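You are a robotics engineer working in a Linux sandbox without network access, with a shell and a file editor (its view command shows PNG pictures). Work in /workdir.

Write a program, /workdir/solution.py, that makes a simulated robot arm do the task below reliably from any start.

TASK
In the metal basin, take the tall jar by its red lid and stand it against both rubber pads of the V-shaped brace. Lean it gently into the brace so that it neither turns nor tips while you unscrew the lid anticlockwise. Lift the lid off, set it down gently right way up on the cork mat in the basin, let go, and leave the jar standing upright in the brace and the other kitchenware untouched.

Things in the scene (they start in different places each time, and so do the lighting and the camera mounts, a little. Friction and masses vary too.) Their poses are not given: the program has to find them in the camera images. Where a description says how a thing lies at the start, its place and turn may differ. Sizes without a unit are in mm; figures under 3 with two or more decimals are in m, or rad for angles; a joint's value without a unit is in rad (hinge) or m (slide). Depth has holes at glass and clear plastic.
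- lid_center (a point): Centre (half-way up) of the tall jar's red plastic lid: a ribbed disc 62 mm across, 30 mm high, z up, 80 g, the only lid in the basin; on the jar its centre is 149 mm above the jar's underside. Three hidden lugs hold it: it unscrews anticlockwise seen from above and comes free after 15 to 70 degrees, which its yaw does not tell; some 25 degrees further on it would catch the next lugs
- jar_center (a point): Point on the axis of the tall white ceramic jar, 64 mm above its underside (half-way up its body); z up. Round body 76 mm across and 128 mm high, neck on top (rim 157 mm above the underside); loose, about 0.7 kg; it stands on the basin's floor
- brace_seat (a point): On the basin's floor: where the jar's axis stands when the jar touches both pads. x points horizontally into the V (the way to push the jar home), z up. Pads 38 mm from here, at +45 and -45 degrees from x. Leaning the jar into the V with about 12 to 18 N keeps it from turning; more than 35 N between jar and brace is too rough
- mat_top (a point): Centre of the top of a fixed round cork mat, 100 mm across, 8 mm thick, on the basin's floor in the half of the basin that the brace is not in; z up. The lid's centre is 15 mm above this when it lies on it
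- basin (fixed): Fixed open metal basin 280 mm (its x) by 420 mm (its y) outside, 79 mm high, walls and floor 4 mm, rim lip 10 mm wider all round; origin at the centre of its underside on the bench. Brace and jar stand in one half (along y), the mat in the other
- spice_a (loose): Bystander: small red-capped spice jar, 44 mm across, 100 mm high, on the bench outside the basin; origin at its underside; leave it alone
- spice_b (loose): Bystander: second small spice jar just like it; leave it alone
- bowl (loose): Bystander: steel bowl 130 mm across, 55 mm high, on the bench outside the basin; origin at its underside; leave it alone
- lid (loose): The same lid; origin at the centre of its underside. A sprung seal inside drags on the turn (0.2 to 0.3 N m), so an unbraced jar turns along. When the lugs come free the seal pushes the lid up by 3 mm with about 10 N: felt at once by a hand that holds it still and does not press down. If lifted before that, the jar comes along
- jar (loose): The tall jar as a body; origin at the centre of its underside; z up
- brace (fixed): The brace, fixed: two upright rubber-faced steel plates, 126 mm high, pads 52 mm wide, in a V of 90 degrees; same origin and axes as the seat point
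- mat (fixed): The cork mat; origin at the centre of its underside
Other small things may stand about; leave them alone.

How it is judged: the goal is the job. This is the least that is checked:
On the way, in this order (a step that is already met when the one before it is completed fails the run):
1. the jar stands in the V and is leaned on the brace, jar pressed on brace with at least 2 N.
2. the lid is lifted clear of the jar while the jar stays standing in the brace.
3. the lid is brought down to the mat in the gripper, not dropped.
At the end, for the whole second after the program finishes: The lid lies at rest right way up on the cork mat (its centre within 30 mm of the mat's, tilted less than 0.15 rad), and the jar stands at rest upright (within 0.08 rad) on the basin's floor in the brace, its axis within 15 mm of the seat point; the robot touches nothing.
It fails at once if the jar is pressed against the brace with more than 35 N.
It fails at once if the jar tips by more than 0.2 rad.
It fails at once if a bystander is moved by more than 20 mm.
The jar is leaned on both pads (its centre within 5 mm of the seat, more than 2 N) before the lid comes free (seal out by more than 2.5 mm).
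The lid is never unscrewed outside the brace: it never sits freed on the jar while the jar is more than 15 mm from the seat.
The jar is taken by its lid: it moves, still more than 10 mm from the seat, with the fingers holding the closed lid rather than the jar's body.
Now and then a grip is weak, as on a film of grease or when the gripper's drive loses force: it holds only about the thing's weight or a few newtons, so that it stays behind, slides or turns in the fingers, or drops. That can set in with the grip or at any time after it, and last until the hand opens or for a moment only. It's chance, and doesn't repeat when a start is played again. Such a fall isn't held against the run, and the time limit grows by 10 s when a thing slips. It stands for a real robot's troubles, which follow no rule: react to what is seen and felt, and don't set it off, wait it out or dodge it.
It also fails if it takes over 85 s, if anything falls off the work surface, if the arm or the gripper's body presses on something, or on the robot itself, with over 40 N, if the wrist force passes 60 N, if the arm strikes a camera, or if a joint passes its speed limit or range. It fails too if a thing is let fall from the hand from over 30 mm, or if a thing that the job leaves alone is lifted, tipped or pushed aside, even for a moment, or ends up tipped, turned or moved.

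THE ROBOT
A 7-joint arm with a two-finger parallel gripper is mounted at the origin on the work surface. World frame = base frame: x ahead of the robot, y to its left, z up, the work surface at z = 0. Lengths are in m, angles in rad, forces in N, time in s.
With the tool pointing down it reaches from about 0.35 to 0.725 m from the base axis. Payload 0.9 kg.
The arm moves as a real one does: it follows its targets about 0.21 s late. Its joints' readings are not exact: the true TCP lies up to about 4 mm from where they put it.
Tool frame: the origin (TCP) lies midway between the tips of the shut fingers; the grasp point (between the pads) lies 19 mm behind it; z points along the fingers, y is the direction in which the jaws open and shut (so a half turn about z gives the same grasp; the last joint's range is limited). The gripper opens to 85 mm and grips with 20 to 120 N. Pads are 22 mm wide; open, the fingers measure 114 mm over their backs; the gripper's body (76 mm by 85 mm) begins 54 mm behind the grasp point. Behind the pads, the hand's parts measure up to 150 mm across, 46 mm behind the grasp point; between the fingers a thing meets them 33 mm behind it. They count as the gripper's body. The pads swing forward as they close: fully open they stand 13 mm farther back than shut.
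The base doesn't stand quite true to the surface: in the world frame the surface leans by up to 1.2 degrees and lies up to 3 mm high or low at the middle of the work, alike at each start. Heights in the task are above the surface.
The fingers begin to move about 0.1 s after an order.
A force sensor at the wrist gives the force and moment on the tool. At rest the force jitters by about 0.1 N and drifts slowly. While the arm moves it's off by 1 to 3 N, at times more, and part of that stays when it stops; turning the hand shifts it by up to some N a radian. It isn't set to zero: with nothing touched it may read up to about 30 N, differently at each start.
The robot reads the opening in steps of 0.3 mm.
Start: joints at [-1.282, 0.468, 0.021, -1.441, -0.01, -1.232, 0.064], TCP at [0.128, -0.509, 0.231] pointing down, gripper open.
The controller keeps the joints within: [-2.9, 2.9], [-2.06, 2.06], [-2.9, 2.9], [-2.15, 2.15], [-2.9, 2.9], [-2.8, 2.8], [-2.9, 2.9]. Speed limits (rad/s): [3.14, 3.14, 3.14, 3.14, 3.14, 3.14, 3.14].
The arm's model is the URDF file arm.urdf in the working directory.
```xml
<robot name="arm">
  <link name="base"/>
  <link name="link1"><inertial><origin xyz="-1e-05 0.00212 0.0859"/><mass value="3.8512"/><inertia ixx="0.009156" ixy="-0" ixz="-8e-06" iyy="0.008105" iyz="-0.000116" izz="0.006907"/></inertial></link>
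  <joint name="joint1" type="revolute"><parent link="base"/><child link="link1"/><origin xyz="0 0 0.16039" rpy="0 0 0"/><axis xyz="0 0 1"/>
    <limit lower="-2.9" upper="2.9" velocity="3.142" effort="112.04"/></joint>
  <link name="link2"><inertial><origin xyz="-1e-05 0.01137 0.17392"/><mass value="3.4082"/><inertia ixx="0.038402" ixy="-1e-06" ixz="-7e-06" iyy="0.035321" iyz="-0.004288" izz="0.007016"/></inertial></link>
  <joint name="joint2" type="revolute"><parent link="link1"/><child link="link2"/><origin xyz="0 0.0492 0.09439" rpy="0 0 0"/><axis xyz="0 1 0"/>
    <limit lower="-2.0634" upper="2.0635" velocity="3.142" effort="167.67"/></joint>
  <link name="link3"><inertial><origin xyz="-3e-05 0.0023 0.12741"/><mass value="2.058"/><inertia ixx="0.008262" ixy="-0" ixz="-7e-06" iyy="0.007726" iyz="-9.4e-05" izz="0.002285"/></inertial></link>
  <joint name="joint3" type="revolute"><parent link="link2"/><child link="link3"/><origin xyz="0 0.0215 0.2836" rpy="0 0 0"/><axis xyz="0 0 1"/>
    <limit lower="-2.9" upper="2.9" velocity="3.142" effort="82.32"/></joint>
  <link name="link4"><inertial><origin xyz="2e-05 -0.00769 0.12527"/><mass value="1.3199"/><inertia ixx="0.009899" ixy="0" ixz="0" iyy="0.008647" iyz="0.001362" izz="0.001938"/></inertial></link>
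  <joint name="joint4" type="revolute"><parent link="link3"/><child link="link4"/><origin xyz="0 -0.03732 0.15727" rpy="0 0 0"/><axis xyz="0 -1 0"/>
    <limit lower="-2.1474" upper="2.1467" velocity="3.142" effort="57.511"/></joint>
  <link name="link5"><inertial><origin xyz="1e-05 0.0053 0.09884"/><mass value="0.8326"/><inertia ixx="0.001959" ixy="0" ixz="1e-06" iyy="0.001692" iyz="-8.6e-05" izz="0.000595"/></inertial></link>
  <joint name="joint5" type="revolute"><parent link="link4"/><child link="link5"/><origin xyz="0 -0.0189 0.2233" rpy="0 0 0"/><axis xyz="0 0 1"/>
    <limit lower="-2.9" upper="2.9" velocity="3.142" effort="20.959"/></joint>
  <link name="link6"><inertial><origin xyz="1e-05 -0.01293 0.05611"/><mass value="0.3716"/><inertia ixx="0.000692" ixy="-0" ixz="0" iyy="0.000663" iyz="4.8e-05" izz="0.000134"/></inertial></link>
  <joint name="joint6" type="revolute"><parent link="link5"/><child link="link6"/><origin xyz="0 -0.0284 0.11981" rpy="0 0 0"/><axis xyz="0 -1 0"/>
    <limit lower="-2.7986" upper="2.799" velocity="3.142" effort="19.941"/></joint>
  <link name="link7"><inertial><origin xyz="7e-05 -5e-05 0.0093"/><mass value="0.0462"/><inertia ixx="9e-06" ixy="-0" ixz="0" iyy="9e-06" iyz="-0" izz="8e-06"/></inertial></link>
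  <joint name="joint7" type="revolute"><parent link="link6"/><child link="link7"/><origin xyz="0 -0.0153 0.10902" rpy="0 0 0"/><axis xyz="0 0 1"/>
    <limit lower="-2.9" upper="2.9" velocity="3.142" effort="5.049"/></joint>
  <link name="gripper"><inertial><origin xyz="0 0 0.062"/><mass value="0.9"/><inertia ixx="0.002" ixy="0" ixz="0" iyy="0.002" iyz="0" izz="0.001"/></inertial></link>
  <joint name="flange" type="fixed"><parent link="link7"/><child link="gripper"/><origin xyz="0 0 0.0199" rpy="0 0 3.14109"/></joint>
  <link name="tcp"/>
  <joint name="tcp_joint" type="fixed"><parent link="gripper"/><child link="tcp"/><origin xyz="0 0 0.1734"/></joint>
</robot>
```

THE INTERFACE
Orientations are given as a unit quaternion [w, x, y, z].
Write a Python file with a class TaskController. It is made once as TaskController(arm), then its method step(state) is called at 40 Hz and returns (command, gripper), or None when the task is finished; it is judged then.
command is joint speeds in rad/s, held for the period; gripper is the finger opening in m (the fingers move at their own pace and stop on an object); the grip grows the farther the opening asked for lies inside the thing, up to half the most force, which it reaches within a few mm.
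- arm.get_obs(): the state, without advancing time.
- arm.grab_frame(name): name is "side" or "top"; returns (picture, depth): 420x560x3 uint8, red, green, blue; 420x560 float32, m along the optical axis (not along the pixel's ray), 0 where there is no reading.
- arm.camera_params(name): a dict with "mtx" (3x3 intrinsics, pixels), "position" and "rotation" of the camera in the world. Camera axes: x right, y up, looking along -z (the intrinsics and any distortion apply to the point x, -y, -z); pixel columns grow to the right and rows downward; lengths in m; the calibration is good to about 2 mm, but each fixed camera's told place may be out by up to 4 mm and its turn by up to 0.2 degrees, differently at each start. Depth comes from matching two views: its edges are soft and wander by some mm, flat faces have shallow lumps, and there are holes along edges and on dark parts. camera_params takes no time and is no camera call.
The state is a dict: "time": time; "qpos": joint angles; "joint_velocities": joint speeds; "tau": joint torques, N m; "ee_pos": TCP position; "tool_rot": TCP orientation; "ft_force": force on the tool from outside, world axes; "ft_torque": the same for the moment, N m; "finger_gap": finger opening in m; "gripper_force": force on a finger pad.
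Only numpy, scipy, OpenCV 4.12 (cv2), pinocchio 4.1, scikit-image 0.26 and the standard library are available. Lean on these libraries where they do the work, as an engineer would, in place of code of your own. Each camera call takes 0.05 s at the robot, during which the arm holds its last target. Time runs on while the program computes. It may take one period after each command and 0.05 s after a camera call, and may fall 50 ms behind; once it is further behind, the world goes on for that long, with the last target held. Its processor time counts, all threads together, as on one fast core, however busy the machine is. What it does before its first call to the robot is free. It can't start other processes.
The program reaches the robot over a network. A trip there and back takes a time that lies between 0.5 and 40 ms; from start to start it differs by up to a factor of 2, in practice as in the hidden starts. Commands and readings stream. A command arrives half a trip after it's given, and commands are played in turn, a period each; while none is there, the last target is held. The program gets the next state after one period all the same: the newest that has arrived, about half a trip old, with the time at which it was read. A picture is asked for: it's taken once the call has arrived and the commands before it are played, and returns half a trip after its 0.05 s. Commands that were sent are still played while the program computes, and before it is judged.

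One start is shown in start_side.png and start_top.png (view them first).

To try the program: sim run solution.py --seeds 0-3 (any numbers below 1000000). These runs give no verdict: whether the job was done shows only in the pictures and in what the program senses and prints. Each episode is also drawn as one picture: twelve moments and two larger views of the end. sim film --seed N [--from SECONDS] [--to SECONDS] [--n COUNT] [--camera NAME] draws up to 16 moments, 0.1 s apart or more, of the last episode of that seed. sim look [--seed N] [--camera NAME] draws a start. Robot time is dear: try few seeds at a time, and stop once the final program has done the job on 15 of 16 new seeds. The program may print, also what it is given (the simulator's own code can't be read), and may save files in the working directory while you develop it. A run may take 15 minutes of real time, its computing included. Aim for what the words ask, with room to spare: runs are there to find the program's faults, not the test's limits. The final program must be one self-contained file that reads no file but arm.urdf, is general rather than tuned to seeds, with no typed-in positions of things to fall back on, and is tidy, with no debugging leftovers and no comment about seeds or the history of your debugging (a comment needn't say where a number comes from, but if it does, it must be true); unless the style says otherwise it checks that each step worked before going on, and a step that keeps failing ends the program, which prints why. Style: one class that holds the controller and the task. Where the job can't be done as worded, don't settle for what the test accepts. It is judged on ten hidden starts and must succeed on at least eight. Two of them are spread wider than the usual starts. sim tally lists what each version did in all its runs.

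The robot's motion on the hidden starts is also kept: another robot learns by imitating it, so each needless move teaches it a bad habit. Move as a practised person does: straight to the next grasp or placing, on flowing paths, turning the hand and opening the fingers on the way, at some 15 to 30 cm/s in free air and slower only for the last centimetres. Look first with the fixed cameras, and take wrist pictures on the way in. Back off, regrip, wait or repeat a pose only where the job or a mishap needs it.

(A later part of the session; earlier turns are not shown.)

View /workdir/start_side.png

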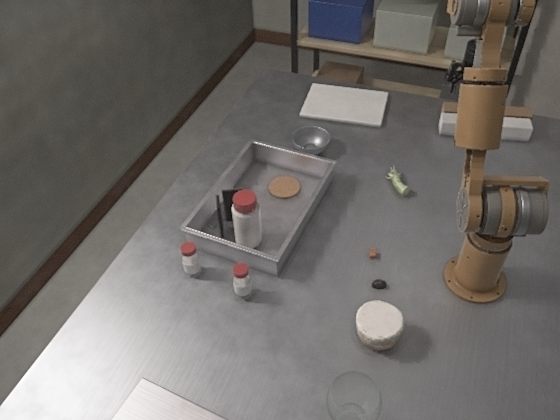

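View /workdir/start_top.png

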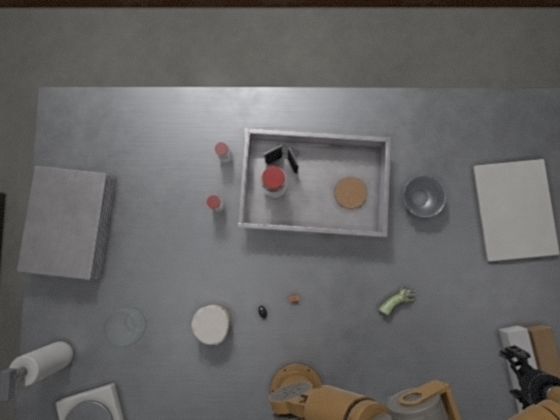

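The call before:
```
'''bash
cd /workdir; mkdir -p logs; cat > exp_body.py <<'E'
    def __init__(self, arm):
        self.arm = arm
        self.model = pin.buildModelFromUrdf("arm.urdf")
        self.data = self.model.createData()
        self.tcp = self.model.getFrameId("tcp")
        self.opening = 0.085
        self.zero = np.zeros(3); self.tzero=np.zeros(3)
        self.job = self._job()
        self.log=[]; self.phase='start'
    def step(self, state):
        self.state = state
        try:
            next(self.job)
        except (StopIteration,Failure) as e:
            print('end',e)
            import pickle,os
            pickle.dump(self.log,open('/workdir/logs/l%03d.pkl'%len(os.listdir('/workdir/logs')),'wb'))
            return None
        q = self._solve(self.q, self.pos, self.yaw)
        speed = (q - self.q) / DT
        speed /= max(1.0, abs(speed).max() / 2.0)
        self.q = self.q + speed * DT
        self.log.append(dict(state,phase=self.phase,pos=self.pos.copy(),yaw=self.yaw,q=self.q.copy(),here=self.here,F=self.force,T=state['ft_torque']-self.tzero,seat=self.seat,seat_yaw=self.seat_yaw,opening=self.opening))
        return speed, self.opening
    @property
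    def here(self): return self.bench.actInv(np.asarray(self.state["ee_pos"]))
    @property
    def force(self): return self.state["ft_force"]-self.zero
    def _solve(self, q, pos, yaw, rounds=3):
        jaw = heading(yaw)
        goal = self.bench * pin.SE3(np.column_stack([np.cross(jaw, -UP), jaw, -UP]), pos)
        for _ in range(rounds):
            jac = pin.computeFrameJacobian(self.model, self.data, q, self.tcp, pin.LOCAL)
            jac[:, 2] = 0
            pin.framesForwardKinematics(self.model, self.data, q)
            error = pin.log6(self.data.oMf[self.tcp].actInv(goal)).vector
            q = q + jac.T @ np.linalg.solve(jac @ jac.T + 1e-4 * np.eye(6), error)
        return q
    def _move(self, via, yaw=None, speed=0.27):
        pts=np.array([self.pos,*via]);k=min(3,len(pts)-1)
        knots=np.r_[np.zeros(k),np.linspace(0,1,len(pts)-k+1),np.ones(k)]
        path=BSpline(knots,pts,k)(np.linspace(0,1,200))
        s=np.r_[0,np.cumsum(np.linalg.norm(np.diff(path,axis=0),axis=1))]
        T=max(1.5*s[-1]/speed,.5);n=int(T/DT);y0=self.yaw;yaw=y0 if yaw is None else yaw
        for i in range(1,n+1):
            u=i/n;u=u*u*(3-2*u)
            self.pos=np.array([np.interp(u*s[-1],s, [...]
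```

```text
seed 1: ran (34.03 s, 0.1 s of it while the program computed)
  peaks (forces smoothed over 0.04 s; joint_speed as a share of its limit): {'wrist_N': 23.68, 'joint_speed': 0.26}
  printed:
    end 
seed 1 drawn, picture: /workdir/pics/film_13_1.png
1 run
logs/l000.pkl t phase | cmd(L,R,z) | meas | F(L,R,z) | T(L,R,z) | yaw cmd,meas gap gripF
 0.00 approac|-712.9 -62.5 237.2|-713.0 -62.5 237.2| -6.7   7.9  -4.6| 0.00  0.03  0.04| 10.5  10.6 85.4  0
 0.35 approac|-710.9 -62.5 237.2|-713.1 -62.2 237.4| -6.6   7.8  -4.4| 0.00  0.03  0.03| 10.4  10.6 85.4  0
 0.45 approac|-706.4 -62.4 237.3|-712.8 -61.9 237.4| -6.6   7.5  -4.4| 0.01  0.03  0.03| 10.2  10.6 85.1  0
 0.55 approac|-699.5 -62.3 237.5|-712.1 -61.5 237.4| -6.2   7.7  -4.5|-0.00  0.02  0.04|  9.8  10.5 85.1  0
 0.65 approac|-690.3 -62.2 237.6|-709.8 -62.0 238.0| -6.6   7.8  -5.2| 0.01 -0.00  0.04|  9.3  10.1 85.1  0
 0.75 approac|-679.0 -62.0 237.9|-703.8 -62.2 238.0| -6.2   7.6  -6.3| 0.02  0.01  0.05|  8.7   9.8 85.1  0
 0.85 approac|-665.7 -61.8 238.2|-695.2 -62.0 238.2| -7.5   7.8  -4.9| 0.01  0.00  0.04|  8.0   9.4 85.1  0
 0.95 approac|-650.6 -61.6 238.4|-684.7 -61.7 238.5| -6.4   7.8  -4.5| 0.01  0.01  0.04|  7.2   8.9 85.1  0
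 1.05 approac|-633.7 -61.3 238.8|-672.4 -61.4 238.8| -7.7   7.2  -3.3| 0.01  0.01  0.05|  6.2   8.3 85.1  0
 1.15 approac|-615.2 -61.1 239.1|-658.3 -61.1 239.1| -8.3   7.3  -6.3| 0.01  0.02  0.04|  5.2   7.5 85.1  0
 1.25 approac|-595.3 -60.8 239.4|-642.5 -60.8 239.4| -6.5   7.8  -4.4| 0.00  0.01  0.04|  4.1   6.7 85.1  0
 1.35 approac|-574.1 -60.5 239.7|-625.1 -60.4 239.7| -6.8   7.7  -3.8|-0.00  0.02  0.05|  3.0   5.7 85.1  0
 1.45 approac|-551.7 -60.1 240.0|-606.1 -60.0 240.1| -4.5   8.5  -5.2| 0.00  0.02  0.04|  1.8   4.7 85.1  0
 1.55 approac|-528.3 -59.8 240.2|-585.7 -59.7 240.4| -6.1   7.0  -4.3|-0.00  0.02  0.06|  0.5   3.6 85.1  0
 1.65 approac|-503.9 -59.4 240.4|-564.1 -59.3 240.7| -5.8   5.6  -5.2|-0.00  0.02  0.06| -0.8   2.4 85.1  0
 1.75 approac|-478.7 -59.1 240.5|-541.3 -58.8 240.9| -6.6   6.9  -5.6| 0.00  0.02  0.06| -2.2   1.2 85.1  0
 1.85 approac|-453.0 -58.7 240.5|-517.6 -58.4 241.2| -5.4   8.0  -1.0|-0.01  0.04  0.07| -3.6  -0.1 85.1  0
 1.95 approac|-426.7 -58.3 240.4|-493.0 -58.0 241.3| -4.5   8.5  -5.5|-0.01  0.03  0.06| -5.0  -1.5 85.1  0
 2.05 approac|-400.0 -57.9 240.2|-467.7 -57.6 241.4| -6.6   7.5  -4.2|-0.01  0.03  0.08| -6.5  -2.8 85.1  0
 2.15 approac|-373.1 -57.5 239.9|-441.8 -57.1 241.4| -4.4   6.7  -5.3|-0.00  0.03  0.07| -7.9  -4.2 85.1  0
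 2.25 approac|-346.1 -57.1 239.3|-415.5 -56.8 241.2| -4.2   9.4  -5.7|-0.03  0.03  0.08| -9.4  -5.7 85.1  0
 2.35 approac|-319.2 -56.7 238.6|-388.9 -57.6 241.0| -5.9   7.5  -3.6|-0.02  0.04  0.09|-10.9  -7.1 85.1  0
 2.45 approac|-292.4 -56.3 237.6|-362.2 -57.8 241.2| -8.2   8.8  -3.9|-0.01  0.04  0.09|-12.3  -8.6 85.1  0
 2.55 approac|-265.9 -56.0 236.3|-335.2 -56.8 240.8| -6.1   7.4  -5.9|-0.03  0.04  0.10|-13.8 -10.0 85.1  0
 2.65 approac|-239.9 -55.6 234.7|-308.3 -56.4 239.9| -5.7   8.1  -3.1|-0.02  0.04  0.10|-15.2 -11.5 85.1  0
 2.75 approac|-214.5 -55.2 232.6|-281.7 -56.1 238.8| -7.2   8.0  -2.0|-0.02  0.04  0.10|-16.6 -13.0 85.1  0
 2.85 approac|-189.9 -54.8 230.1|-255.4 -55.9 237.4| -6.3   8.7  -4.5|-0.02  0.04  0.11|-17.9 -14.4 85.1  0
 2.95 approac|-166.2 -54.5 227.0|-229.6 -55.6 235.7| -8.8   6.7  -3.9|-0.03  0.04  0.11|-19.2 -15.8 85.1  0
 3.05 approac|-143.5 -54.2 223.3|-204.5 -55.4 233.5| -8.5   9.0  -6.0|-0.02  0.04  0.11|-20.5 -17.2 85.1  0
 3.15 approac|-122.2 -53.9 218.7|-180.3 -55.2 230.8| -6.2   8.1  -3.5|-0.03  0.05  0.11|-21.7 -18.5 85.1  0
 3.25 approac|-102.4 -53.6 213.0|-157.1 -54.9 227.5| -5.0   7.4  -6.1|-0.03  0.05  0.12|-22.8 -19.8 85.1  0
 3.35 approac|-84.5 -53.3 206.1|-135.1 -54.7 223.4| -8.6   7.3  -5.4|-0.03  0.04  0.12|-23.8 -21.0 85.1  0
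 3.45 approac|-68.9 -53.1 197.7|-114.4 -54.5 218.3| -6.4   7.6  -3.1|-0.03  0.05  0.12|-24.8 -22.1 85.1  0
 3.55 approac|-56.4 -52.9 187.7|-95.6 -54.4 212.1| -6.5   7.0  -5.7|-0.04  0.06  0.12|-25.7 -23.2 85.1  0
 3.65 approac|-47.5 -52.8 176.7|-79.5 -55.0 204.5| -6.3   7.7  -6.4|-0.02  0.05  0.12|-26.5 -24.2 85.1  0
 3.75 approac|-42.2 -52.7 165.6|-65.4 -54.9 195.4| -4.6   9.2  -4.6|-0.04  0.06  0.12|-27.1 -25.1 85.1  0
 3.85 approac|-39.5 -52.6 155.7|-54.7 -54.6 185.1| -5.4   7.8  -5.6|-0.04  0.06  0.13|-27.7 -25.9 85.1  0
 3.95 approac|-38.4 -52.6 147.7|-47.2 -53.7 173.8| -8.0   6.7  -7.4|-0.04  0.06  0.12|-28.1 -26.7 85.1  0
 4.05 approac|-38.0 -52.6 142.0|-42.2 -52.7 163.5| -5.4   7.3  -4.4|-0.03  0.05  0.13|-28.4 -27.3 85.1  0
 4.15 approac|-37.9 -52.6 138.8|-38.8 -51.3 155.4| -6.4   8.5  -3.9|-0.05  0.06  0.13|-28.6 -27.8 85.1  0
 4.25 settle |-37.9 -52.6 138.0|-38.0 -51.6 148.2| -7.2   8.4  -5.1|-0.04  0.04  0.13|-28.6 -28.2 85.1  0
 4.35 settle |-37.9 -52.6 138.0|-37.8 -51.9 143.2| -6.5   8.0  -4.4|-0.03  0.05  0.13|-28.6 -28.4 85.1  0
 4.45 settle |-37.9 -52.6 138.0|-37.7 -52.0 140.7| -6.9   7.8  -4.5|-0.03  0.05  0.14|-28.6 -28.6 85.1  0
 4.55 settle |-37.9 -52.6 138.0|-37.6 -52.1 139.7| -6.4   8.2  -4.5|-0.04  0.04  0.13|-28.6 -28.6 85.1  0
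 4.65 settle |-37.9 -52.6 138.0|-37.6 -52.1 139.2| -6.8   8.2  -4.4|-0.03  0.04  0.13|-28.6 -28.6 85.1  0
 4.75 settle |-37.9 -52.6 138.0|-37.6 -52.2 139.0| -6.5   7.8  -4.5|-0.03  0.04  0.13|-28.6 -28.6 85.1  0
 4.83 close  |-37.9 -52.6 138.0|-37.6 -52.2 138.9|  0.0   0.0   0.0| 0.00  0.00  0.00|-28.6 -28.6 85.1  0
 4.85 close  |-37.9 -52.6 138.0|-37.6 -52.2 138.8|  0.0   0.1   0.2|-0.00  0.00  0.00|-28.6 -28.6 85.1  0
 4.95 close  |-37.9 -52.6 138.0|-37.6 -52.2 138.7| -0.3   0.2   0.2| 0.00  0.00 -0.01|-28.6 -28.6 85.1  0
 5.05 close  |-37.9 -52.6 138.0|-37.6 -52.3 138.7| -0.3   0.0   0.2| 0.00 -0.00 -0.00|-28.6 -28.6 74.0  0
 5.15 close  |-37.9 -52.6 138.0|-37.3 -51.2 139.3|  0.9   1.7  12.3| 0.03  0.00 -0.00|-28.6 -28.6 61.0 64
 5.25 close  |-37.9 -52.6 138.0|-37.3 -51.3 139.2| -1.7  -2.5  16.9| 0.33 -0.31 -0.01|-28.6 -28.6 61.0 64
 5.35 close  |-37.9 -52.6 138.0|-37.3 -51.3 139.2| -1.8  -2.5  17.4| 0.35 -0.30 -0.01|-28.6 -28.6 61.0 64
 5.45 close  |-37.9 -52.6 138.0|-37.3 -51.3 139.2| -1.8  -2.5  17.4| 0.34 -0.31 -0.01|-28.6 -28.6 61.0 64
 5.55 close  |-37.9 -52.6 138.0|-37.3 -51.3 139.2| -1.8  -2.5  17.5| 0.35 -0.31 -0.01|-28.6 -28.6 61.0 64
 5.65 close  |-37.9 -52.6 138.0|-37.3 -51.3 139.2| -1.8  -2.5  17.4| 0.34 -0.32 -0.01|-28.6 -28.6 61.0 64
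 5.75 close  |-37.9 -52.6 138.0|-37.3 -51.3 139.2| -1.7  -2.5  17.5| 0.34 -0.31 -0.01|-28.6 -28.6 61.0 64
 5.85 close  |-37.9 -52.6 138.0|-37.3 -51.3 139.2| -1.8  -2.5  17.5| 0.34 -0.31 -0.01|-28.6 -28.6 61.0 64
 5.95 close  |-37.9 -52.6 138.0|-37.3 -51.3 139.2| -1.8  -2.5  17.4| 0.34 -0.32 -0.01|-28.6 -28.6 61.0 64
 6.00 lift   |-37.9 -52.6 138.1|-37.3 -51.3 139.2| -2.0  -2.5  17.5| 0.34 -0.32 -0.01|-28.6 -28.6 61.0 64
 6.05 lift   |-37.9 -52.6 138.4|-37.3 -51.3 139.2| -1.7  -2.5  17.5| 0.34 -0.31 -0.01|-28.6 -28.6 61.0 64
 6.15 lift   |-37.9 -52.6 140.0|-37.3 -51.3 139.2| -1.8  -2.5  17.5| 0.34 -0.31 -0.01|-28.6 -28.6 61.0 64
 6.25 lift   |-37.9 -52.6 142.0|-37.3 -51.3 139.2| -0.9  -1.6  16.8| 0.17 -0.17 -0.01|-28.6 -28.6 61.0 64
 6.35 lift   |-37.9 -52.6 143.9|-37.4 -51.4 139.3|  0.0   0.4   9.7|-0.24  0.07 -0.01|-28.6 -28.6 61.0 64
 6.45 lift   |-37.9 -52.6 144.9|-37.5 -51.6 139.4|  1.5   1.8   2.2|-0.54  0.31 -0.01|-28.6 -28.6 61.0 64
 6.55 lift   |-37.9 -52.6 145.0|-38.7 -52.8 139.6|  1.1   0.7  -2.3|-0.42  0.22  0.00|-28.6 -28.6 61.0 65
 6.65 lift   |-37.9 -52.6 145.0|-39.9 -54.1 140.2| -0.6   0.3  -6.9| 0.00 -0.10 -0.00|-28.6 -28.6 61.0 66
 6.75 lift   |-37.9 -52.6 145.0|-39.4 -53.6 141.8| -0.1   0.5  -6.7|-0.04 -0.00  0.00|-28.6 -28.6 61.0 66
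 6.85 lift   |-37.9 -52.6 145.0|-38.5 -53.0 143.6|  0.5  -0.3  -7.3|-0.02  0.05 -0.00|-28.6 -28.6 61.0 66
 6.95 lift   |-37.9 -52.6 145.0|-38.1 -52.7 144.6|  0.0  -0.2  -6.8|-0.02  0.01 -0.01|-28.6 -28.6 61.0 66
 7.05 lift   |-37.9 -52.6 145.0|-37.9 -52.6 145.0|  0.3   0.6  -7.1|-0.01  0.03  0.01|-28.6 -28.6 61.0 66
 7.08 carry  |-37.8 -52.5 145.0|-37.9 -52.6 145.1|  0.1   0.4  -6.6|-0.02  0.02  0.01|-28.6 -28.6 61.0 66
 7.15 carry  |-36.7 -50.5 145.0|-37.8 -52.5 145.3|  0.1   0.1  -6.9|-0.02  0.01 -0.00|-28.6 -28.6 61.0 66
 7.25 carry  |-33.4 -44.8 145.0|-37.6 -52.3 145.6| -0.5  -0.0  -7.4| 0.02 -0.02  0.00|-28.6 -28.6 61.0 66
 7.35 carry  |-28.8 -36.9 145.0|-36.0 -50.7 147.7| -1.7  -0.8  -6.3| 0.05 -0.05 -0.00|-28.6 -28.7 61.0 66
 7.45 carry  |-23.7 -28.1 145.0|-32.4 -46.7 148.7|  0.2  -0.4  -5.6| 0.05  0.01 -0.01|-28.6 -28.5 61.0 66
 7.55 carry  |-18.7 -19.6 145.0|-28.5 -40.7 147.7| -1.4  -0.0  -7.1| 0.03 -0.02  0.00|-28.6 -28.5 61.0 66
 7.65 carry  |-14.7 -12.6 145.0|-24.2 -33.0 147.0| -1.4   0.4  -6.7| 0.00 -0.00  0.00|-28.6 -28.5 61.0 66
 7.75 carry  |-12.3  -8.6 145.0|-19.5 -24.9 146.9| -1.4   0.8  -5.6|-0.03  0.01  0.00|-28.6 -28.5 61.0 66
 7.85 carry  |-12.0  -8.0 145.0|-15.3 -17.8 146.8|  0.1  -0.9  -7.1|-0.06  0.04 -0.01|-28.6 -28.6 61.0 66
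 7.95 carry  |-12.0  -8.0 145.0|-12.5 -12.7 146.4|  0.9   1.2  -6.2|-0.08  0.06  0.00|-28.6 -28.6 61.0 66
 8.05 carry  |-12.0  -8.0 145.0|-11.7 -10.2 146.0|  0.0  -0.4  -7.2|-0.04  0.02 -0.00|-28.6 -28.6 61.0 66
 8.15 carry  |-12.0  -8.0 145.0|-11.6  -9.1 145.8| -0.0   0.4  -6.7|-0.03  0.00 -0.01|-28.6 -28.6 61.0 66
 8.25 carry  |-12.0  -8.0 145.0|-11.5  -8.5 145.8| -0.1  -0.3  -6.9|-0.02  0.01 -0.00|-28.6 -28.6 61.0 66
 8.35 carry  |-12.0  -8.0 145.0|-11.5  -8.2 145.8| -0.2  -0.0  -6.8|-0.02  0.01 -0.00|-28.6 -28.7 61.0 66
 8.40 padR   |-12.0  -7.9 145.0|-11.5  -8.2 145.8| -0.1   0.1  -6.7|-0.01  0.01  0.00|-28.6 -28.7 61.0 66
 8.45 padR   |-12.0  -7.6 145.0|-11.5  -8.1 145.7| -0.0   0.1  -6.9|-0.02  0.01 -0.01|-28.6 -28.7 61.0 66
 8.55 padR   |-12.0  -7.0 145.0|-11.5  -8.0 145.7| -0.1  -0.2  -6.7|-0.01  0.00 -0.00|-28.6 -28.7 61.0 66
 8.65 padR   |-12.0  -6.4 145.0|-11.5  -7.6 145.7| -0.2  -0.4  -6.8| 0.00  0.03 -0.00|-28.6 -28.7 61.0 66
 8.75 padR   |-12.0  -5.8 145.0|-11.7  -7.0 145.7| -0.1   0.1  -6.8|-0.02  0.01 -0.01|-28.6 -28.7 61.0 66
 8.85 padR   |-12.0  -5.2 145.0|-11.7  -6.4 145.7| -0.3   0.1  -6.7|-0.02 -0.00 -0.01|-28.6 -28.7 61.0 66
 8.95 padR   |-12.0  -4.6 145.0|-11.7  -5.8 145.6| -0.3  -0.2  -7.0|-0.01  0.01 -0.00|-28.6 -28.7 61.0 66
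 9.05 padR   |-12.0  -4.0 145.0|-11.7  -5.2 145.6|  0.0   0.2  -7.2|-0.01  0.01 -0.01|-28.6 -28.6 61.0 66
 9.15 padR   |-12.0  -3.4 145.0|-11.7  -4.6 145.6| -0.2   0.2  -6.6|-0.02  0.01  0.00|-28.6 -28.6 61.0 66
 9.25 padR   |-12.0  -2.8 145.0|-11.7  -4.0 145.6|  0.1   0.2  -6.7|-0.01  0.00  0.00|-28.6 -28.6 61.0 66
 9.35 padR   |-12.0  -2.2 145.0|-11.7  -3.4 145.6| -0.3  -0.1  -6.8|-0.01  0.00  0.00|-28.6 -28.6 61.0 66
 9.45 padR   |-12.0  -1.6 145.0|-11.7  -2.8 145.6| -0.1  -0.2  -7.0|-0.01  0.01 -0.00|-28.6 -28.6 61.0 66
 9.55 padR   |-12.0  -1.0 145.0|-11.7  -2.2 145.6|  0.3  -0.0  -6.7|-0.01  0.00 -0.00|-28.6 -28.6 61.0 66
 9.65 padR   |-12.0  -0.4 145.0|-11.7  -1.6 145.7| -0.1   0.3  -6.7|-0.01  0.00 -0.00|-28.6 -28.6 61.0 66
 9.75 padR   |-12.0   0.2 145.0|-11.7  -1.0 145.7|  0.0  -0.1  -6.4|-0.01  0.00 -0.01|-28.6 -28.6 61.0 66
 9.85 padR   |-12.0   0.8 145.0|-11.8  -0.4 145.7| -0.3  -0.1  -6.6|-0.01  0.00 -0.00|-28.6 -28.6 61.0 66
 9.95 padR   |-12.0   1.4 145.0|-11.7   0.2 145.7| -0.4  -0.2  -7.1|-0.01  0.01 -0.00|-28.6 -28.6 61.0 66
10.05 padR   |-12.0   2.0 145.0|-11.7   0.8 145.7|  0.1   0.2  -6.6|-0.01  0.01 -0.01|-28.6 -28.6 61.0 66
10.15 padR   |-12.0   2.6 145.0|-11.7   1.4 145.6| -0.2   0.3  -6.5|-0.02  0.01 -0.00|-28.6 -28.6 61.0 66
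10.25 padR   |-12.0   3.2 145.0|-11.7   2.0 145.7| -0.1   0.4  -6.8|-0.01  0.01  0.00|-28.6 -28.6 61.0 66
10.35 padR   |-12.0   3.8 145.0|-11.7   2.6 145.7| -0.2   0.4  -6.8|-0.01  0.00 -0.00|-28.6 -28.6 61.0 66
10.45 padR   |-12.0   4.4 145.0|-11.7   3.2 145.7|  0.0   0.2  -6.4|-0.02  0.00  0.00|-28.6 -28.6 61.0 66
10.55 padR   |-12.0   5.0 145.0|-11.7   3.8 145.7| -0.1   0.3  -7.1|-0.02  0.01 -0.00|-28.6 -28.6 61.0 66
10.65 padR   |-12.0   5.6 145.0|-11.7   4.4 145.7|  0.1   0.3  -7.1|-0.01  0.02  0.00|-28.6 -28.6 61.0 66
10.75 padR   |-12.0   6.2 145.0|-11.7   5.0 145.7|  0.1   0.2  -7.1|-0.01  0.01  0.00|-28.6 -28.6 61.0 66
10.85 padR   |-12.0   6.8 145.0|-11.7   5.6 145.7|  0.2  -0.1  -6.6|-0.02  0.00 -0.00|-28.6 -28.6 61.0 66
10.95 padR   |-12.0   7.4 145.0|-11.7   6.2 145.7|  0.4   0.2  -6.7|-0.02  0.01  0.00|-28.6 -28.6 61.0 66
11.05 padR   |-12.0   8.0 145.0|-11.8   6.5 145.7|  0.3  -1.9  -5.8| 0.35  0.06  0.01|-28.6 -28.6 61.0 66
11.15 padR   |-12.0   8.3 145.0|-11.8   6.6 145.7|  0.2  -3.7  -5.0| 0.77  0.01  0.02|-28.6 -28.6 61.0 67
11.25 padR   |-12.0   8.3 145.0|-11.8   6.7 145.7| -0.1  -6.2  -3.2| 1.24 -0.03  0.02|-28.6 -28.6 61.0 67
11.35 padR   |-12.0   8.3 145.0|-11.8   6.8 145.7| -0.2  -6.9  -3.0| 1.39 -0.03  0.01|-28.6 -28.6 61.0 67
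11.45 padR   |-12.0   8.3 145.0|-11.8   6.8 145.7| -0.4  -7.1  -2.8| 1.44 -0.05  0.02|-28.6 -28.6 61.0 67
11.55 padR   |-12.0   8.3 145.0|-11.8   6.8 145.7| -0.4  -7.2  -2.6| 1.46 -0.05  0.01|-28.6 -28.6 61.0 67
11.65 padR   |-12.0   8.3 145.0|-11.8   6.8 145.7| -0.4  -7.3  -2.7| 1.47 -0.06  0.01|-28.6 -28.6 61.0 67
11.70 padL   |-11.9   8.3 145.0|-11.8   6.8 145.7| -0.5  -7.3  -2.7| 1.46 -0.06  0.01|-28.6 -28.6 61.0 67
11.75 padL   |-11.6   8.3 145.0|-11.9   6.8 145.7| -0.4  -7.3  -2.7| 1.48 -0.06  0.01|-28.6 -28.6 61.0 67
11.85 padL   |-11.0   8.3 145.0|-11.8   6.8 145.7| -0.6  -7.4  -2.5| 1.49 -0.07  0.01|-28.6 -28.6 61.0 67
11.95 padL   |-10.4   8.3 145.0|-11.8   6.8 145.7| -0.8  -7.8  -2.2| 1.59 -0.11  0.01|-28.6 -28.6 61.0 67
12.05 padL   | -9.8   8.3 145.0|-11.7   7.0 145.7| -1.2  -7.3  -2.3| 1.52 -0.22 -0.01|-28.6 -28.6 61.0 67
12.15 padL   | -9.2   8.3 145.0|-11.5   7.3 145.7| -1.7  -7.3  -2.3| 1.46 -0.30 -0.03|-28.6 -28.6 61.0 67
12.25 padL   | -8.6   8.3 145.0|-11.3   7.6 145.7| -1.7  -7.4  -2.1| 1.42 -0.34 -0.05|-28.6 -28.6 61.0 67
12.35 padL   | -8.0   8.3 145.0|-11.1   7.8 145.7| -1.9  -6.9  -2.2| 1.41 -0.36 -0.05|-28.6 -28.6 61.0 67
12.45 padL   | -7.4   8.3 145.0|-10.8   8.1 145.7| -2.1  -7.2  -1.7| 1.40 -0.36 -0.05|-28.6 -28.7 61.0 67
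12.55 padL   | -6.8   8.3 145.0|-10.6   8.4 145.7| -1.9  -7.2  -1.5| 1.40 -0.37 -0.06|-28.6 -28.7 61.0 67
12.65 padL   | -6.2   8.3 145.0|-10.4   8.6 145.7| -1.9  -8.0  -1.1| 1.50 -0.39 -0.06|-28.6 -28.8 61.0 67
12.75 padL   | -5.6   8.3 145.0|-10.1   8.7 145.6| -3.1  -7.5  -2.3| 1.40 -0.53 -0.08|-28.6 -28.8 61.0 67
12.85 padL   | -5.0   8.3 145.0| -9.8   8.7 145.3| -2.8  -6.9  -3.5| 1.33 -0.61 -0.09|-28.6 -28.8 61.0 67
12.95 padL   | -4.4   8.3 145.0| -9.4   8.6 145.0| -3.0  -6.5  -4.0| 1.26 -0.66 -0.11|-28.6 -28.8 61.0 67
13.05 padL   | -3.8   8.3 145.0| -8.9   8.6 144.8| -3.5  -6.2  -4.8| 1.22 -0.68 -0.10|-28.6 -28.8 61.0 67
13.15 padL   | -3.2   8.3 145.0| -8.4   8.6 144.6| -3.4  -6.0  -5.4| 1.18 -0.68 -0.11|-28.6 -28.8 61.0 67
13.25 padL   | -2.6   8.3 145.0| -7.9   8.6 144.5| -3.0  -5.7  -5.8| 1.16 -0.68 -0.11|-28.6 -28.9 61.0 67
13.35 padL   | -2.0   8.3 145.0| -7.3   8.6 144.4| -3.2  -5.3  -6.3| 1.14 -0.68 -0.11|-28.6 -28.9 61.0 67
13.45 padL   | -1.4   8.3 145.0| -6.8   8.7 144.4| -3.6  -5.3  -6.2| 1.13 -0.67 -0.11|-28.6 -28.9 61.0 67
< truncated lines 146-203 >
... -28.9 61.0 68
19.25 lean   |  8.7   7.9 143.5|  2.5   9.0 143.7| -9.9  -8.4   3.1| 1.68 -1.77  0.06|-28.6 -28.9 61.0 68
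19.35 lean   |  8.8   7.9 143.6|  2.5   9.0 143.7| -9.6  -8.1   2.7| 1.61 -1.72  0.06|-28.6 -28.9 61.0 68
19.45 turn   |  8.8   8.0 143.6|  2.5   9.0 143.7| -9.6  -7.7   2.3| 1.55 -1.69  0.06|-28.1 -28.9 61.0 68
19.55 turn   |  8.9   8.0 143.6|  2.5   9.0 143.8| -9.3  -7.5   0.9| 1.53 -1.67  0.06|-25.8 -28.9 61.0 67
19.65 turn   |  9.0   8.1 143.6|  2.6   9.0 143.8| -8.3  -8.3  -0.7| 1.58 -1.44 -0.13|-23.5 -28.3 61.0 67
19.75 turn   |  9.1   8.1 143.6|  2.8   8.8 143.8| -8.4  -7.6  -2.3| 1.58 -1.47 -0.21|-21.2 -26.9 61.0 67
19.85 turn   |  9.2   8.2 143.6|  2.9   8.7 143.6| -6.4  -5.9  -5.3| 1.24 -1.22 -0.18|-18.9 -25.0 61.0 67
19.95 turn   |  9.4   8.3 143.6|  3.0   8.8 143.2| -5.7  -5.8  -5.8| 1.21 -1.13 -0.16|-16.6 -22.8 61.0 67
20.05 turn   |  9.6   8.4 143.6|  3.2   8.9 143.0| -5.9  -6.4  -6.5| 1.23 -1.08 -0.17|-14.3 -20.6 61.0 67
20.15 turn   |  9.7   8.5 143.6|  3.3   8.9 142.8| -6.3  -7.7  -5.3| 1.45 -1.23 -0.27|-12.0 -18.4 61.0 67
20.25 turn   |  9.9   8.5 143.6|  3.3   8.9 142.8| -6.2  -7.3  -5.6| 1.47 -1.32 -0.28| -9.7 -16.1 61.0 67
20.35 turn   | 10.0   8.6 143.6|  3.3   8.8 142.8| -6.9  -7.5  -5.3| 1.54 -1.41 -0.29| -7.4 -13.8 61.0 67
20.45 turn   | 10.2   8.7 143.6|  3.3   8.8 142.8| -6.8  -7.6  -5.7| 1.64 -1.50 -0.29| -5.2 -11.5 61.0 67
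20.55 turn   | 10.3   8.7 143.6|  3.3   8.7 142.8| -8.1  -8.2  -3.9| 1.71 -1.58 -0.29| -2.9  -9.2 61.0 67
20.65 turn   | 10.3   8.7 143.6|  3.3   8.7 142.8| -8.6  -8.7  -4.1| 1.75 -1.66 -0.29| -0.6  -6.9 61.0 67
20.75 turn   | 10.4   8.8 143.6|  3.3   8.6 142.8| -8.8  -9.1  -4.2| 1.79 -1.72 -0.29|  1.7  -4.6 61.0 67
20.85 turn   | 10.5   8.8 143.6|  3.4   8.6 142.8| -9.2  -8.8  -4.1| 1.80 -1.75 -0.29|  4.0  -2.4 61.0 67
20.95 turn   | 10.6   8.8 143.6|  3.4   8.7 142.8| -9.2  -8.7  -4.2| 1.79 -1.80 -0.30|  6.3  -0.1 61.0 67
21.05 turn   | 10.6   8.8 143.6|  3.4   8.6 142.8| -9.2  -9.0  -3.4| 1.85 -1.85 -0.33|  8.6   2.2 61.0 67
21.15 turn   | 10.7   8.8 143.6|  3.4   8.6 142.8| -8.8  -9.6  -4.1| 1.95 -1.84 -0.34| 10.9   4.5 61.0 67
21.25 turn   | 10.8   8.8 143.6|  3.4   8.5 142.8|-10.0 -10.0  -3.6| 1.95 -1.94 -0.37| 13.2   6.8 61.0 67
21.35 turn   | 10.8   8.8 143.6|  3.4   8.5 142.9|-10.1 -10.4  -2.6| 1.99 -2.01 -0.36| 15.5   9.1 61.0 67
21.45 turn   | 10.9   8.8 143.6|  3.4   8.4 142.9|-10.1  -9.8  -1.8| 2.01 -2.04 -0.35| 17.8  11.4 61.0 67
21.55 turn   | 10.9   8.7 143.6|  3.4   8.4 142.9| -9.9 -10.9  -1.7| 2.05 -2.07 -0.35| 20.1  13.7 61.0 67
21.65 turn   | 10.9   8.7 143.6|  3.4   8.3 143.0| -9.8 -10.7  -1.4| 2.11 -2.11 -0.35| 22.3  16.0 61.0 67
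21.75 turn   | 11.0   8.7 143.6|  3.5   8.3 143.0|-10.5 -10.4  -1.0| 2.12 -2.11 -0.35| 24.6  18.3 61.0 67
21.85 turn   | 11.0   8.6 143.6|  3.6   8.2 143.1|-10.4 -10.8   0.8| 2.18 -2.15 -0.37| 26.9  20.6 61.0 67
21.95 turn   | 11.0   8.6 143.6|  3.6   8.2 143.2|-10.6 -11.5   0.6| 2.22 -2.20 -0.40| 29.2  22.8 61.0 67
22.05 turn   | 11.0   8.5 143.6|  3.6   8.2 143.3|-11.0 -11.4   2.7| 2.30 -2.27 -0.41| 31.5  25.1 61.0 68
22.15 turn   | 11.1   8.4 143.6|  3.7   8.2 143.5|-11.0 -12.7   5.1| 2.42 -2.33 -0.40| 33.8  27.4 61.0 68
22.25 turn   | 11.1   8.3 143.6|  3.6   8.2 143.6|-11.3 -12.5   6.6| 2.52 -2.40 -0.39| 36.1  29.7 61.0 68
22.35 free   | 11.1   8.3 143.6|  3.5   8.1 143.6|-13.3 -13.9   8.1| 2.63 -2.54 -0.38| 37.8  32.0 61.0 68
22.45 free   | 11.1   8.3 143.6|  3.3   8.1 143.7|-13.0 -14.3  10.4| 2.79 -2.58 -0.35| 37.8  34.3 61.0 68
22.55 free   | 11.1   8.3 143.6|  3.3   8.0 143.8|-13.4 -14.7  11.6| 2.79 -2.65 -0.36| 37.8  35.9 61.0 69
22.65 free   | 11.1   8.3 143.6|  3.3   8.0 143.8|-13.9 -14.9  12.3| 2.80 -2.67 -0.36| 37.8  36.7 61.0 69
22.75 free   | 11.1   8.3 143.6|  3.3   8.0 143.8|-13.3 -14.7  11.9| 2.82 -2.67 -0.36| 37.8  37.1 61.0 69
22.85 free   | 11.1   8.3 143.6|  3.3   8.0 143.8|-13.3 -14.7  12.1| 2.82 -2.67 -0.36| 37.8  37.2 61.0 69
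22.93 relax  | 11.0   8.2 143.6|  3.3   8.0 143.8|-13.2 -14.8  12.2| 2.83 -2.68 -0.36| 37.8  37.3 61.0 69
22.95 relax  | 10.9   8.1 143.6|  3.3   8.0 143.8|-13.1 -14.8  12.4| 2.81 -2.68 -0.34| 37.8  37.3 61.0 69
23.05 relax  | 10.7   7.8 143.6|  3.3   8.0 143.8|-13.2 -15.0  12.1| 2.82 -2.68 -0.35| 37.8  37.3 61.0 69
23.15 relax  | 10.4   7.5 143.6|  3.3   8.0 143.8|-13.4 -15.1  12.3| 2.81 -2.68 -0.35| 37.8  37.4 61.0 69
23.25 relax  | 10.1   7.2 143.6|  3.3   8.0 143.8|-13.3 -15.0  12.3| 2.81 -2.68 -0.35| 37.8  37.4 61.0 69
23.35 relax  |  9.9   6.9 143.6|  3.3   8.0 143.9|-12.9 -14.2  10.3| 2.66 -2.57 -0.33| 37.8  37.4 61.0 68
23.45 relax  |  9.6   6.6 143.6|  3.3   8.0 143.9|-11.7 -12.9   8.7| 2.43 -2.38 -0.29| 37.8  37.4 61.0 68
23.55 relax  |  9.3   6.3 143.6|  3.3   7.9 143.9|-11.2 -12.0   8.3| 2.28 -2.27 -0.28| 37.8  37.4 61.0 68
23.65 relax  |  9.0   6.1 143.6|  3.3   7.9 143.9|-10.9 -11.3   7.6| 2.11 -2.17 -0.26| 37.8  37.4 61.0 68
23.75 relax  |  8.7   5.8 143.6|  3.3   7.9 143.9|-10.2 -10.2   7.1| 1.95 -2.06 -0.23| 37.8  37.4 61.0 68
23.85 relax  |  8.4   5.5 143.6|  3.2   7.8 144.0| -9.5  -9.4   6.9| 1.84 -1.93 -0.21| 37.8  37.4 61.0 68
23.95 relax  |  8.1   5.2 143.6|  3.2   7.8 144.1| -9.2  -8.9   6.7| 1.71 -1.85 -0.22| 37.8  37.4 61.0 68
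24.05 relax  |  7.9   4.9 143.6|  3.1   7.8 144.2| -8.7  -8.4   6.4| 1.62 -1.73 -0.21| 37.8  37.4 61.0 68
24.15 relax  |  7.5   4.7 143.6|  3.1   7.8 143.6| -7.6  -6.0   2.1| 1.20 -1.52 -0.16| 37.8  37.4 61.0 68
24.25 relax  |  7.3   4.5 143.6|  3.1   7.7 143.4| -6.8  -5.2   2.2| 1.06 -1.40 -0.17| 37.8  37.4 61.0 68
24.35 relax  |  7.0   4.3 143.6|  3.1   7.7 143.5| -6.5  -4.4   1.7| 0.94 -1.27 -0.17| 37.8  37.5 61.0 67
24.45 relax  |  6.8   4.1 143.6|  3.1   7.7 143.5| -5.6  -4.0   1.2| 0.82 -1.15 -0.16| 37.8  37.5 61.0 67
24.55 relax  |  6.6   4.0 143.6|  3.1   7.7 143.5| -5.0  -3.3   0.5| 0.70 -1.05 -0.16| 37.8  37.5 61.0 67
24.65 relax  |  6.4   3.9 143.6|  3.1   7.6 143.6| -4.3  -3.0   0.1| 0.60 -0.94 -0.16| 37.8  37.5 61.0 67
24.75 relax  |  6.2   3.8 143.6|  3.0   7.6 143.6| -3.8  -2.4  -0.3| 0.53 -0.85 -0.15| 37.8  37.5 61.0 67
24.85 relax  |  6.1   3.7 143.6|  3.0   7.6 143.6| -3.9  -2.2   0.2| 0.52 -0.83 -0.16| 37.8  37.5 61.0 67
24.93 off    |  6.0   3.6 143.7|  3.1   7.4 143.7| -4.3  -1.0  -1.5| 0.29 -0.87 -0.14| 37.8  37.5 61.0 67
24.95 off    |  6.0   3.6 143.8|  3.1   7.3 143.7| -4.3  -0.8  -2.0| 0.24 -0.90 -0.14| 37.8  37.5 61.0 67
25.05 off    |  6.0   3.6 145.3|  3.2   6.6 143.8| -5.1  -0.2  -2.0| 0.14 -0.99 -0.15| 37.8  37.6 61.0 67
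25.15 off    |  6.0   3.6 148.1|  3.2   6.5 144.1| -5.1   0.1  -2.0| 0.12 -1.05 -0.15| 37.8  37.6 61.0 67
25.25 off    |  6.0   3.6 151.8|  3.3   6.5 144.8| -5.7  -0.2  -2.0| 0.13 -1.14 -0.15| 37.8  37.6 61.0 67
25.35 off    |  6.0   3.6 156.3|  3.1   6.0 146.0| -3.0  -0.2  -2.1| 0.11 -0.64 -0.16| 37.8  37.6 61.0 67
25.45 off    |  6.0   3.6 161.1|  3.1   5.4 149.4| -5.2   0.7  -2.4| 0.02 -0.95 -0.16| 37.8  37.7 61.0 67
25.55 off    |  6.0   3.6 166.1|  4.2   5.4 154.1| -0.4   0.7  -2.7| 0.20 -0.21 -0.17| 37.8  37.7 61.0 67
25.65 off    |  6.0   3.6 171.0|  5.5   5.3 159.3| -0.1   0.2  -1.1| 0.04 -0.03 -0.17| 37.8  37.7 61.0 67
25.75 off    |  6.0   3.6 175.4|  6.9   4.6 164.6|  0.5   0.3  -1.4| 0.07 -0.03 -0.17| 37.8  37.8 61.0 67
25.85 off    |  6.0   3.6 179.1|  6.8   4.3 169.3|  0.9   0.6  -0.5| 0.07 -0.05 -0.18| 37.8  37.9 61.0 67
25.95 off    |  6.0   3.6 181.9|  6.6   4.1 173.6|  0.7   0.4  -0.1| 0.07 -0.04 -0.16| 37.8  37.8 61.0 67
26.05 off    |  6.0   3.6 183.4|  6.6   4.0 177.5|  0.6   1.2  -0.3| 0.07 -0.04 -0.18| 37.8  37.8 61.0 67
26.15 off    |  6.0   3.6 183.6|  6.5   3.9 180.6| -0.2   0.3  -1.1| 0.07 -0.04 -0.18| 37.8  37.8 61.0 67
26.25 off    |  6.0   3.6 183.6|  6.5   3.8 182.6|  0.5   0.8  -1.0| 0.07 -0.04 -0.17| 37.8  37.8 61.0 67
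26.35 off    |  6.0   3.6 183.6|  6.5   3.7 183.6|  0.2   0.7  -1.0| 0.07 -0.04 -0.17| 37.8  37.8 61.0 67
26.45 off    |  6.0   3.6 183.6|  6.6   3.6 183.9|  0.1   0.3  -0.9| 0.07 -0.04 -0.17| 37.8  37.9 61.0 67
26.52 tomat  |  6.1   3.5 183.6|  6.5   3.6 184.0|  0.1   0.4  -1.0| 0.06 -0.04 -0.18| 37.8  37.9 61.0 67
26.55 tomat  |  6.5   3.1 183.6|  6.5   3.6 184.1| -0.0   0.5  -1.0| 0.07 -0.04 -0.18| 37.8  37.9 61.0 67
26.65 tomat  | 10.8  -1.1 183.6|  6.5   3.6 184.1|  0.1   0.4  -0.7| 0.06 -0.04 -0.17| 37.8  37.9 61.0 67
26.75 tomat  | 18.9  -9.0 183.3|  6.7   3.5 184.3| -0.5   0.4  -0.8| 0.04 -0.07 -0.18| 37.8  37.8 61.0 67
26.85 tomat  | 30.2 -20.0 182.6|  9.5   1.1 184.7| -1.1  -0.1  -0.6| 0.04 -0.08 -0.17| 37.8  37.7 61.0 67
26.95 tomat  | 44.2 -33.6 181.0| 16.3  -4.8 185.4|  0.5  -0.2   0.7| 0.04 -0.06 -0.17| 37.8  37.7 61.0 67
27.05 tomat  | 60.2 -49.3 178.0| 26.1 -14.5 184.6|  0.4  -0.8  -0.1| 0.04 -0.06 -0.18| 37.8  37.8 61.0 67
27.15 tomat  | 77.6 -66.3 173.1| 38.6 -26.9 183.0| -0.5   1.6  -0.4| 0.05 -0.06 -0.17| 37.8  37.8 61.0 67
27.25 tomat  | 95.7 -83.9 165.4| 53.6 -41.2 182.0| -0.0   0.3  -0.0| 0.06 -0.06 -0.17| 37.8  37.8 61.0 67
27.35 tomat  |113.4 -101.1 154.4| 70.3 -56.9 179.8| -0.6   0.1  -0.3| 0.06 -0.05 -0.18| 37.8  37.8 61.0 67
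27.45 tomat  |129.6 -117.0 139.6| 87.8 -73.8 173.7|  0.9  -0.2  -2.2| 0.08 -0.04 -0.17| 37.8  37.9 61.0 67
27.55 tomat  |143.1 -130.1 121.2|105.5 -90.9 164.3| -0.2   2.4  -0.4| 0.07 -0.03 -0.17| 37.8  37.9 61.0 67
27.65 tomat  |153.0 -139.7 100.5|122.2 -107.1 151.6| -0.1   1.5  -0.9| 0.08 -0.04 -0.18| 37.8  37.9 61.0 67
27.75 tomat  |159.2 -145.8  79.7|136.9 -121.5 135.2|  0.1  -1.4   0.0| 0.10 -0.02 -0.17| 37.8  37.9 61.0 67
27.85 tomat  |162.6 -149.1  60.7|148.2 -133.0 115.2|  0.3  -0.4  -0.1| 0.09 -0.01 -0.17| 37.8  37.9 61.0 67
27.95 tomat  |164.1 -150.5  45.0|156.2 -141.2  94.9| -0.8   1.0  -0.7| 0.09 -0.02 -0.17| 37.8  37.9 61.0 67
28.05 tomat  |164.6 -151.0  33.8|161.4 -146.6  75.8|  0.9  -0.3  -1.4| 0.08 -0.03 -0.17| 37.8  37.9 61.0 67
28.15 tomat  |164.7 -151.1  27.8|164.2 -149.5  58.8|  1.8  -0.6  -1.0| 0.09 -0.03 -0.18| 37.8  37.9 61.0 67
28.25 tomat  |164.7 -151.1  27.0|164.9 -150.5  44.8|  0.0   0.7  -0.9| 0.07 -0.04 -0.18| 37.8  37.8 61.0 67
28.35 tomat  |164.7 -151.1  27.0|164.9 -150.8  35.5|  0.4   1.3  -1.5| 0.07 -0.05 -0.17| 37.8  37.8 61.0 67
28.45 tomat  |164.7 -151.1  27.0|165.0 -150.8  31.2| -0.1   0.6  -1.0| 0.06 -0.05 -0.18| 37.8  37.8 61.0 67
28.55 tomat  |164.7 -151.1  27.0|165.2 -150.7  29.5| -0.1   0.6  -0.7| 0.06 -0.04 -0.18| 37.8  37.8 61.0 67
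28.65 tomat  |164.7 -151.1  27.0|165.3 -150.7  28.8| -0.2   0.3  -0.6| 0.06 -0.04 -0.17| 37.8  37.8 61.0 67
28.73 touch  |164.7 -151.1  26.8|165.3 -150.7  28.4|  0.1   0.0  -0.8| 0.08 -0.04 -0.17| 37.8  37.8 61.0 67
28.75 touch  |164.7 -151.1  26.5|165.3 -150.7  28.3|  0.1   0.2  -0.7| 0.07 -0.04 -0.17| 37.8  37.8 61.0 67
28.85 touch  |164.7 -151.1  25.5|165.2 -150.8  28.0|  0.2   0.4  -0.8| 0.07 -0.04 -0.18| 37.8  37.8 61.0 67
28.95 touch  |164.7 -151.1  24.5|165.2 -150.8  27.5|  0.4   0.1  -0.9| 0.08 -0.03 -0.17| 37.8  37.8 61.0 67
29.05 touch  |164.7 -151.1  23.5|165.2 -150.9  26.7|  0.9   0.4  -1.0| 0.07 -0.04 -0.17| 37.8  37.8 61.0 67
29.15 touch  |164.7 -151.1  22.5|165.1 -150.9  25.7|  0.7   0.2  -0.9| 0.07 -0.04 -0.17| 37.8  37.8 61.0 67
29.25 touch  |164.7 -151.1  21.5|165.1 -150.9  24.7|  0.3  -0.1  -1.0| 0.08 -0.04 -0.16| 37.8  37.8 61.0 67
29.35 touch  |164.7 -151.1  20.5|165.1 -150.9  23.7|  0.1   0.2  -0.6| 0.07 -0.05 -0.18| 37.8  37.8 61.0 67
29.45 touch  |164.7 -151.1  19.5|165.1 -150.9  22.7|  0.2   0.3  -0.6| 0.06 -0.04 -0.18| 37.8  37.8 61.0 67
29.55 touch  |164.7 -151.1  18.5|165.1 -150.9  21.7|  0.5   0.3  -0.5| 0.06 -0.04 -0.17| 37.8  37.8 61.0 67
29.65 touch  |164.7 -151.1  17.5|165.1 -150.9  20.7|  0.2   0.5  -0.6| 0.06 -0.04 -0.17| 37.8  37.8 61.0 67
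29.75 touch  |164.7 -151.1  16.5|165.1 -150.9  19.7|  0.1   0.3  -0.5| 0.07 -0.04 -0.17| 37.8  37.8 61.0 67
29.85 touch  |164.7 -151.1  15.5|165.1 -150.9  18.7|  0.3   0.5  -0.7| 0.07 -0.04 -0.17| 37.8  37.8 61.0 67
29.95 touch  |164.7 -151.1  14.5|165.1 -150.9  17.7|  0.4   0.5  -0.9| 0.06 -0.04 -0.18| 37.8  37.8 61.0 67
30.05 touch  |164.7 -151.1  13.5|165.1 -150.9  16.7| -0.1   0.1  -0.2| 0.07 -0.04 -0.18| 37.8  37.8 61.0 67
30.15 touch  |164.7 -151.1  12.5|165.1 -150.9  15.7| -0.1  -0.0  -0.4| 0.07 -0.04 -0.18| 37.8  37.8 61.0 67
30.25 touch  |164.7 -151.1  11.5|165.1 -150.9  14.7|  0.5  -0.2  -0.4| 0.06 -0.03 -0.17| 37.8  37.8 61.0 67
30.35 touch  |164.7 -151.1  10.5|165.1 -150.9  13.7|  0.5   0.4  -0.7| 0.07 -0.04 -0.17| 37.8  37.8 61.0 67
30.45 touch  |164.7 -151.1   9.5|165.1 -150.9  12.7|  0.9   0.4  -0.7| 0.07 -0.03 -0.16| 37.8  37.8 61.0 67
30.55 touch  |164.7 -151.1   9.2|165.2 -150.9  12.2| -0.6  -1.1   5.1| 0.20 -0.22 -0.18| 37.8  37.8 61.0 68
30.65 touch  |164.7 -151.1   9.2|165.4 -150.8  12.2| -1.8  -2.0   9.1| 0.36 -0.40 -0.17| 37.8  37.8 61.0 68
30.75 touch  |164.7 -151.1   9.2|165.4 -150.8  12.1| -2.5  -2.5  10.1| 0.43 -0.52 -0.18| 37.8  37.8 61.0 68
30.85 touch  |164.7 -151.1   9.2|165.4 -150.8  12.1| -3.0  -2.7  10.9| 0.49 -0.61 -0.18| 37.8  37.8 61.0 68
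30.95 touch  |164.7 -151.1   9.2|165.4 -150.8  12.1| -3.0  -2.6  11.0| 0.50 -0.62 -0.17| 37.8  37.8 61.0 68
31.05 touch  |164.7 -151.1   9.2|165.4 -150.8  12.1| -3.0  -2.8  11.1| 0.50 -0.62 -0.18| 37.8  37.8 61.0 68
31.07 open   |164.7 -151.1   9.2|165.4 -150.8  12.1| -3.0  -2.7  11.2| 0.50 -0.62 -0.17| 37.8  37.8 61.0 68
31.15 open   |164.7 -151.1   9.2|165.4 -150.8  12.1| -3.0  -2.8  11.2| 0.50 -0.62 -0.17| 37.8  37.8 61.0 68
31.25 open   |164.7 -151.1   9.2|165.9 -150.6  11.5|  1.4   0.5   1.2| 0.05  0.01 -0.17| 37.8  37.8 65.5  0
31.35 open   |164.7 -151.1   9.2|165.4 -150.8   9.9| -0.0   0.3   0.3| 0.07 -0.05 -0.17| 37.8  37.8 77.6  0
31.45 open   |164.7 -151.1   9.2|165.2 -150.9   9.5| -0.1   0.3   0.3| 0.07 -0.04 -0.17| 37.8  37.8 77.9  0
31.55 open   |164.7 -151.1   9.2|165.2 -150.9   9.5|  0.0   0.4   0.3| 0.06 -0.04 -0.17| 37.8  37.8 77.9  0
31.65 open   |164.7 -151.1   9.2|165.2 -150.9   9.5|  0.0   0.3   0.3| 0.07 -0.04 -0.17| 37.8  37.8 77.9  0
31.75 up     |164.7 -151.1   9.9|165.2 -150.9   9.5| -0.0   0.4   0.2| 0.06 -0.04 -0.18| 37.8  37.8 77.9  0
31.85 up     |164.7 -151.1  22.4|165.2 -150.9   9.5|  0.1   0.3   0.2| 0.07 -0.04 -0.18| 37.8  37.8 77.9  0
31.95 up     |164.7 -151.1  45.8|165.0 -151.0   9.6|  0.7   0.1  -0.2| 0.05 -0.01 -0.17| 37.8  37.8 77.9  0
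32.05 up     |164.7 -151.1  72.7|162.1 -152.5  15.1| -0.5  -0.2  -1.9| 0.08 -0.06 -0.17| 37.8  37.8 77.9  0
32.15 up     |164.7 -151.1  96.1|162.6 -152.0  33.5|  0.1   0.8  -1.7| 0.06 -0.03 -0.17| 37.8  37.8 77.9  0
32.25 up     |164.7 -151.1 108.6|163.8 -151.1  57.2| -1.9  -0.8   0.1| 0.07 -0.04 -0.17| 37.8  37.8 77.9  0
32.35 up     |164.7 -151.1 109.2|164.3 -150.6  79.7| -0.4  -1.0   1.4| 0.06 -0.04 -0.18| 37.8  37.8 77.9  0
32.45 up     |164.7 -151.1 109.2|164.7 -150.3  95.6|  0.5  -1.1   0.7| 0.06 -0.04 -0.18| 37.8  37.8 77.9  0
32.55 up     |164.7 -151.1 109.2|164.7 -150.6 103.3|  0.1   0.2   0.2| 0.06 -0.04 -0.18| 37.8  37.8 77.9  0
32.65 up     |164.7 -151.1 109.2|164.5 -150.9 106.3|  0.0   0.6  -0.2| 0.07 -0.04 -0.18| 37.8  37.8 77.9  0
```

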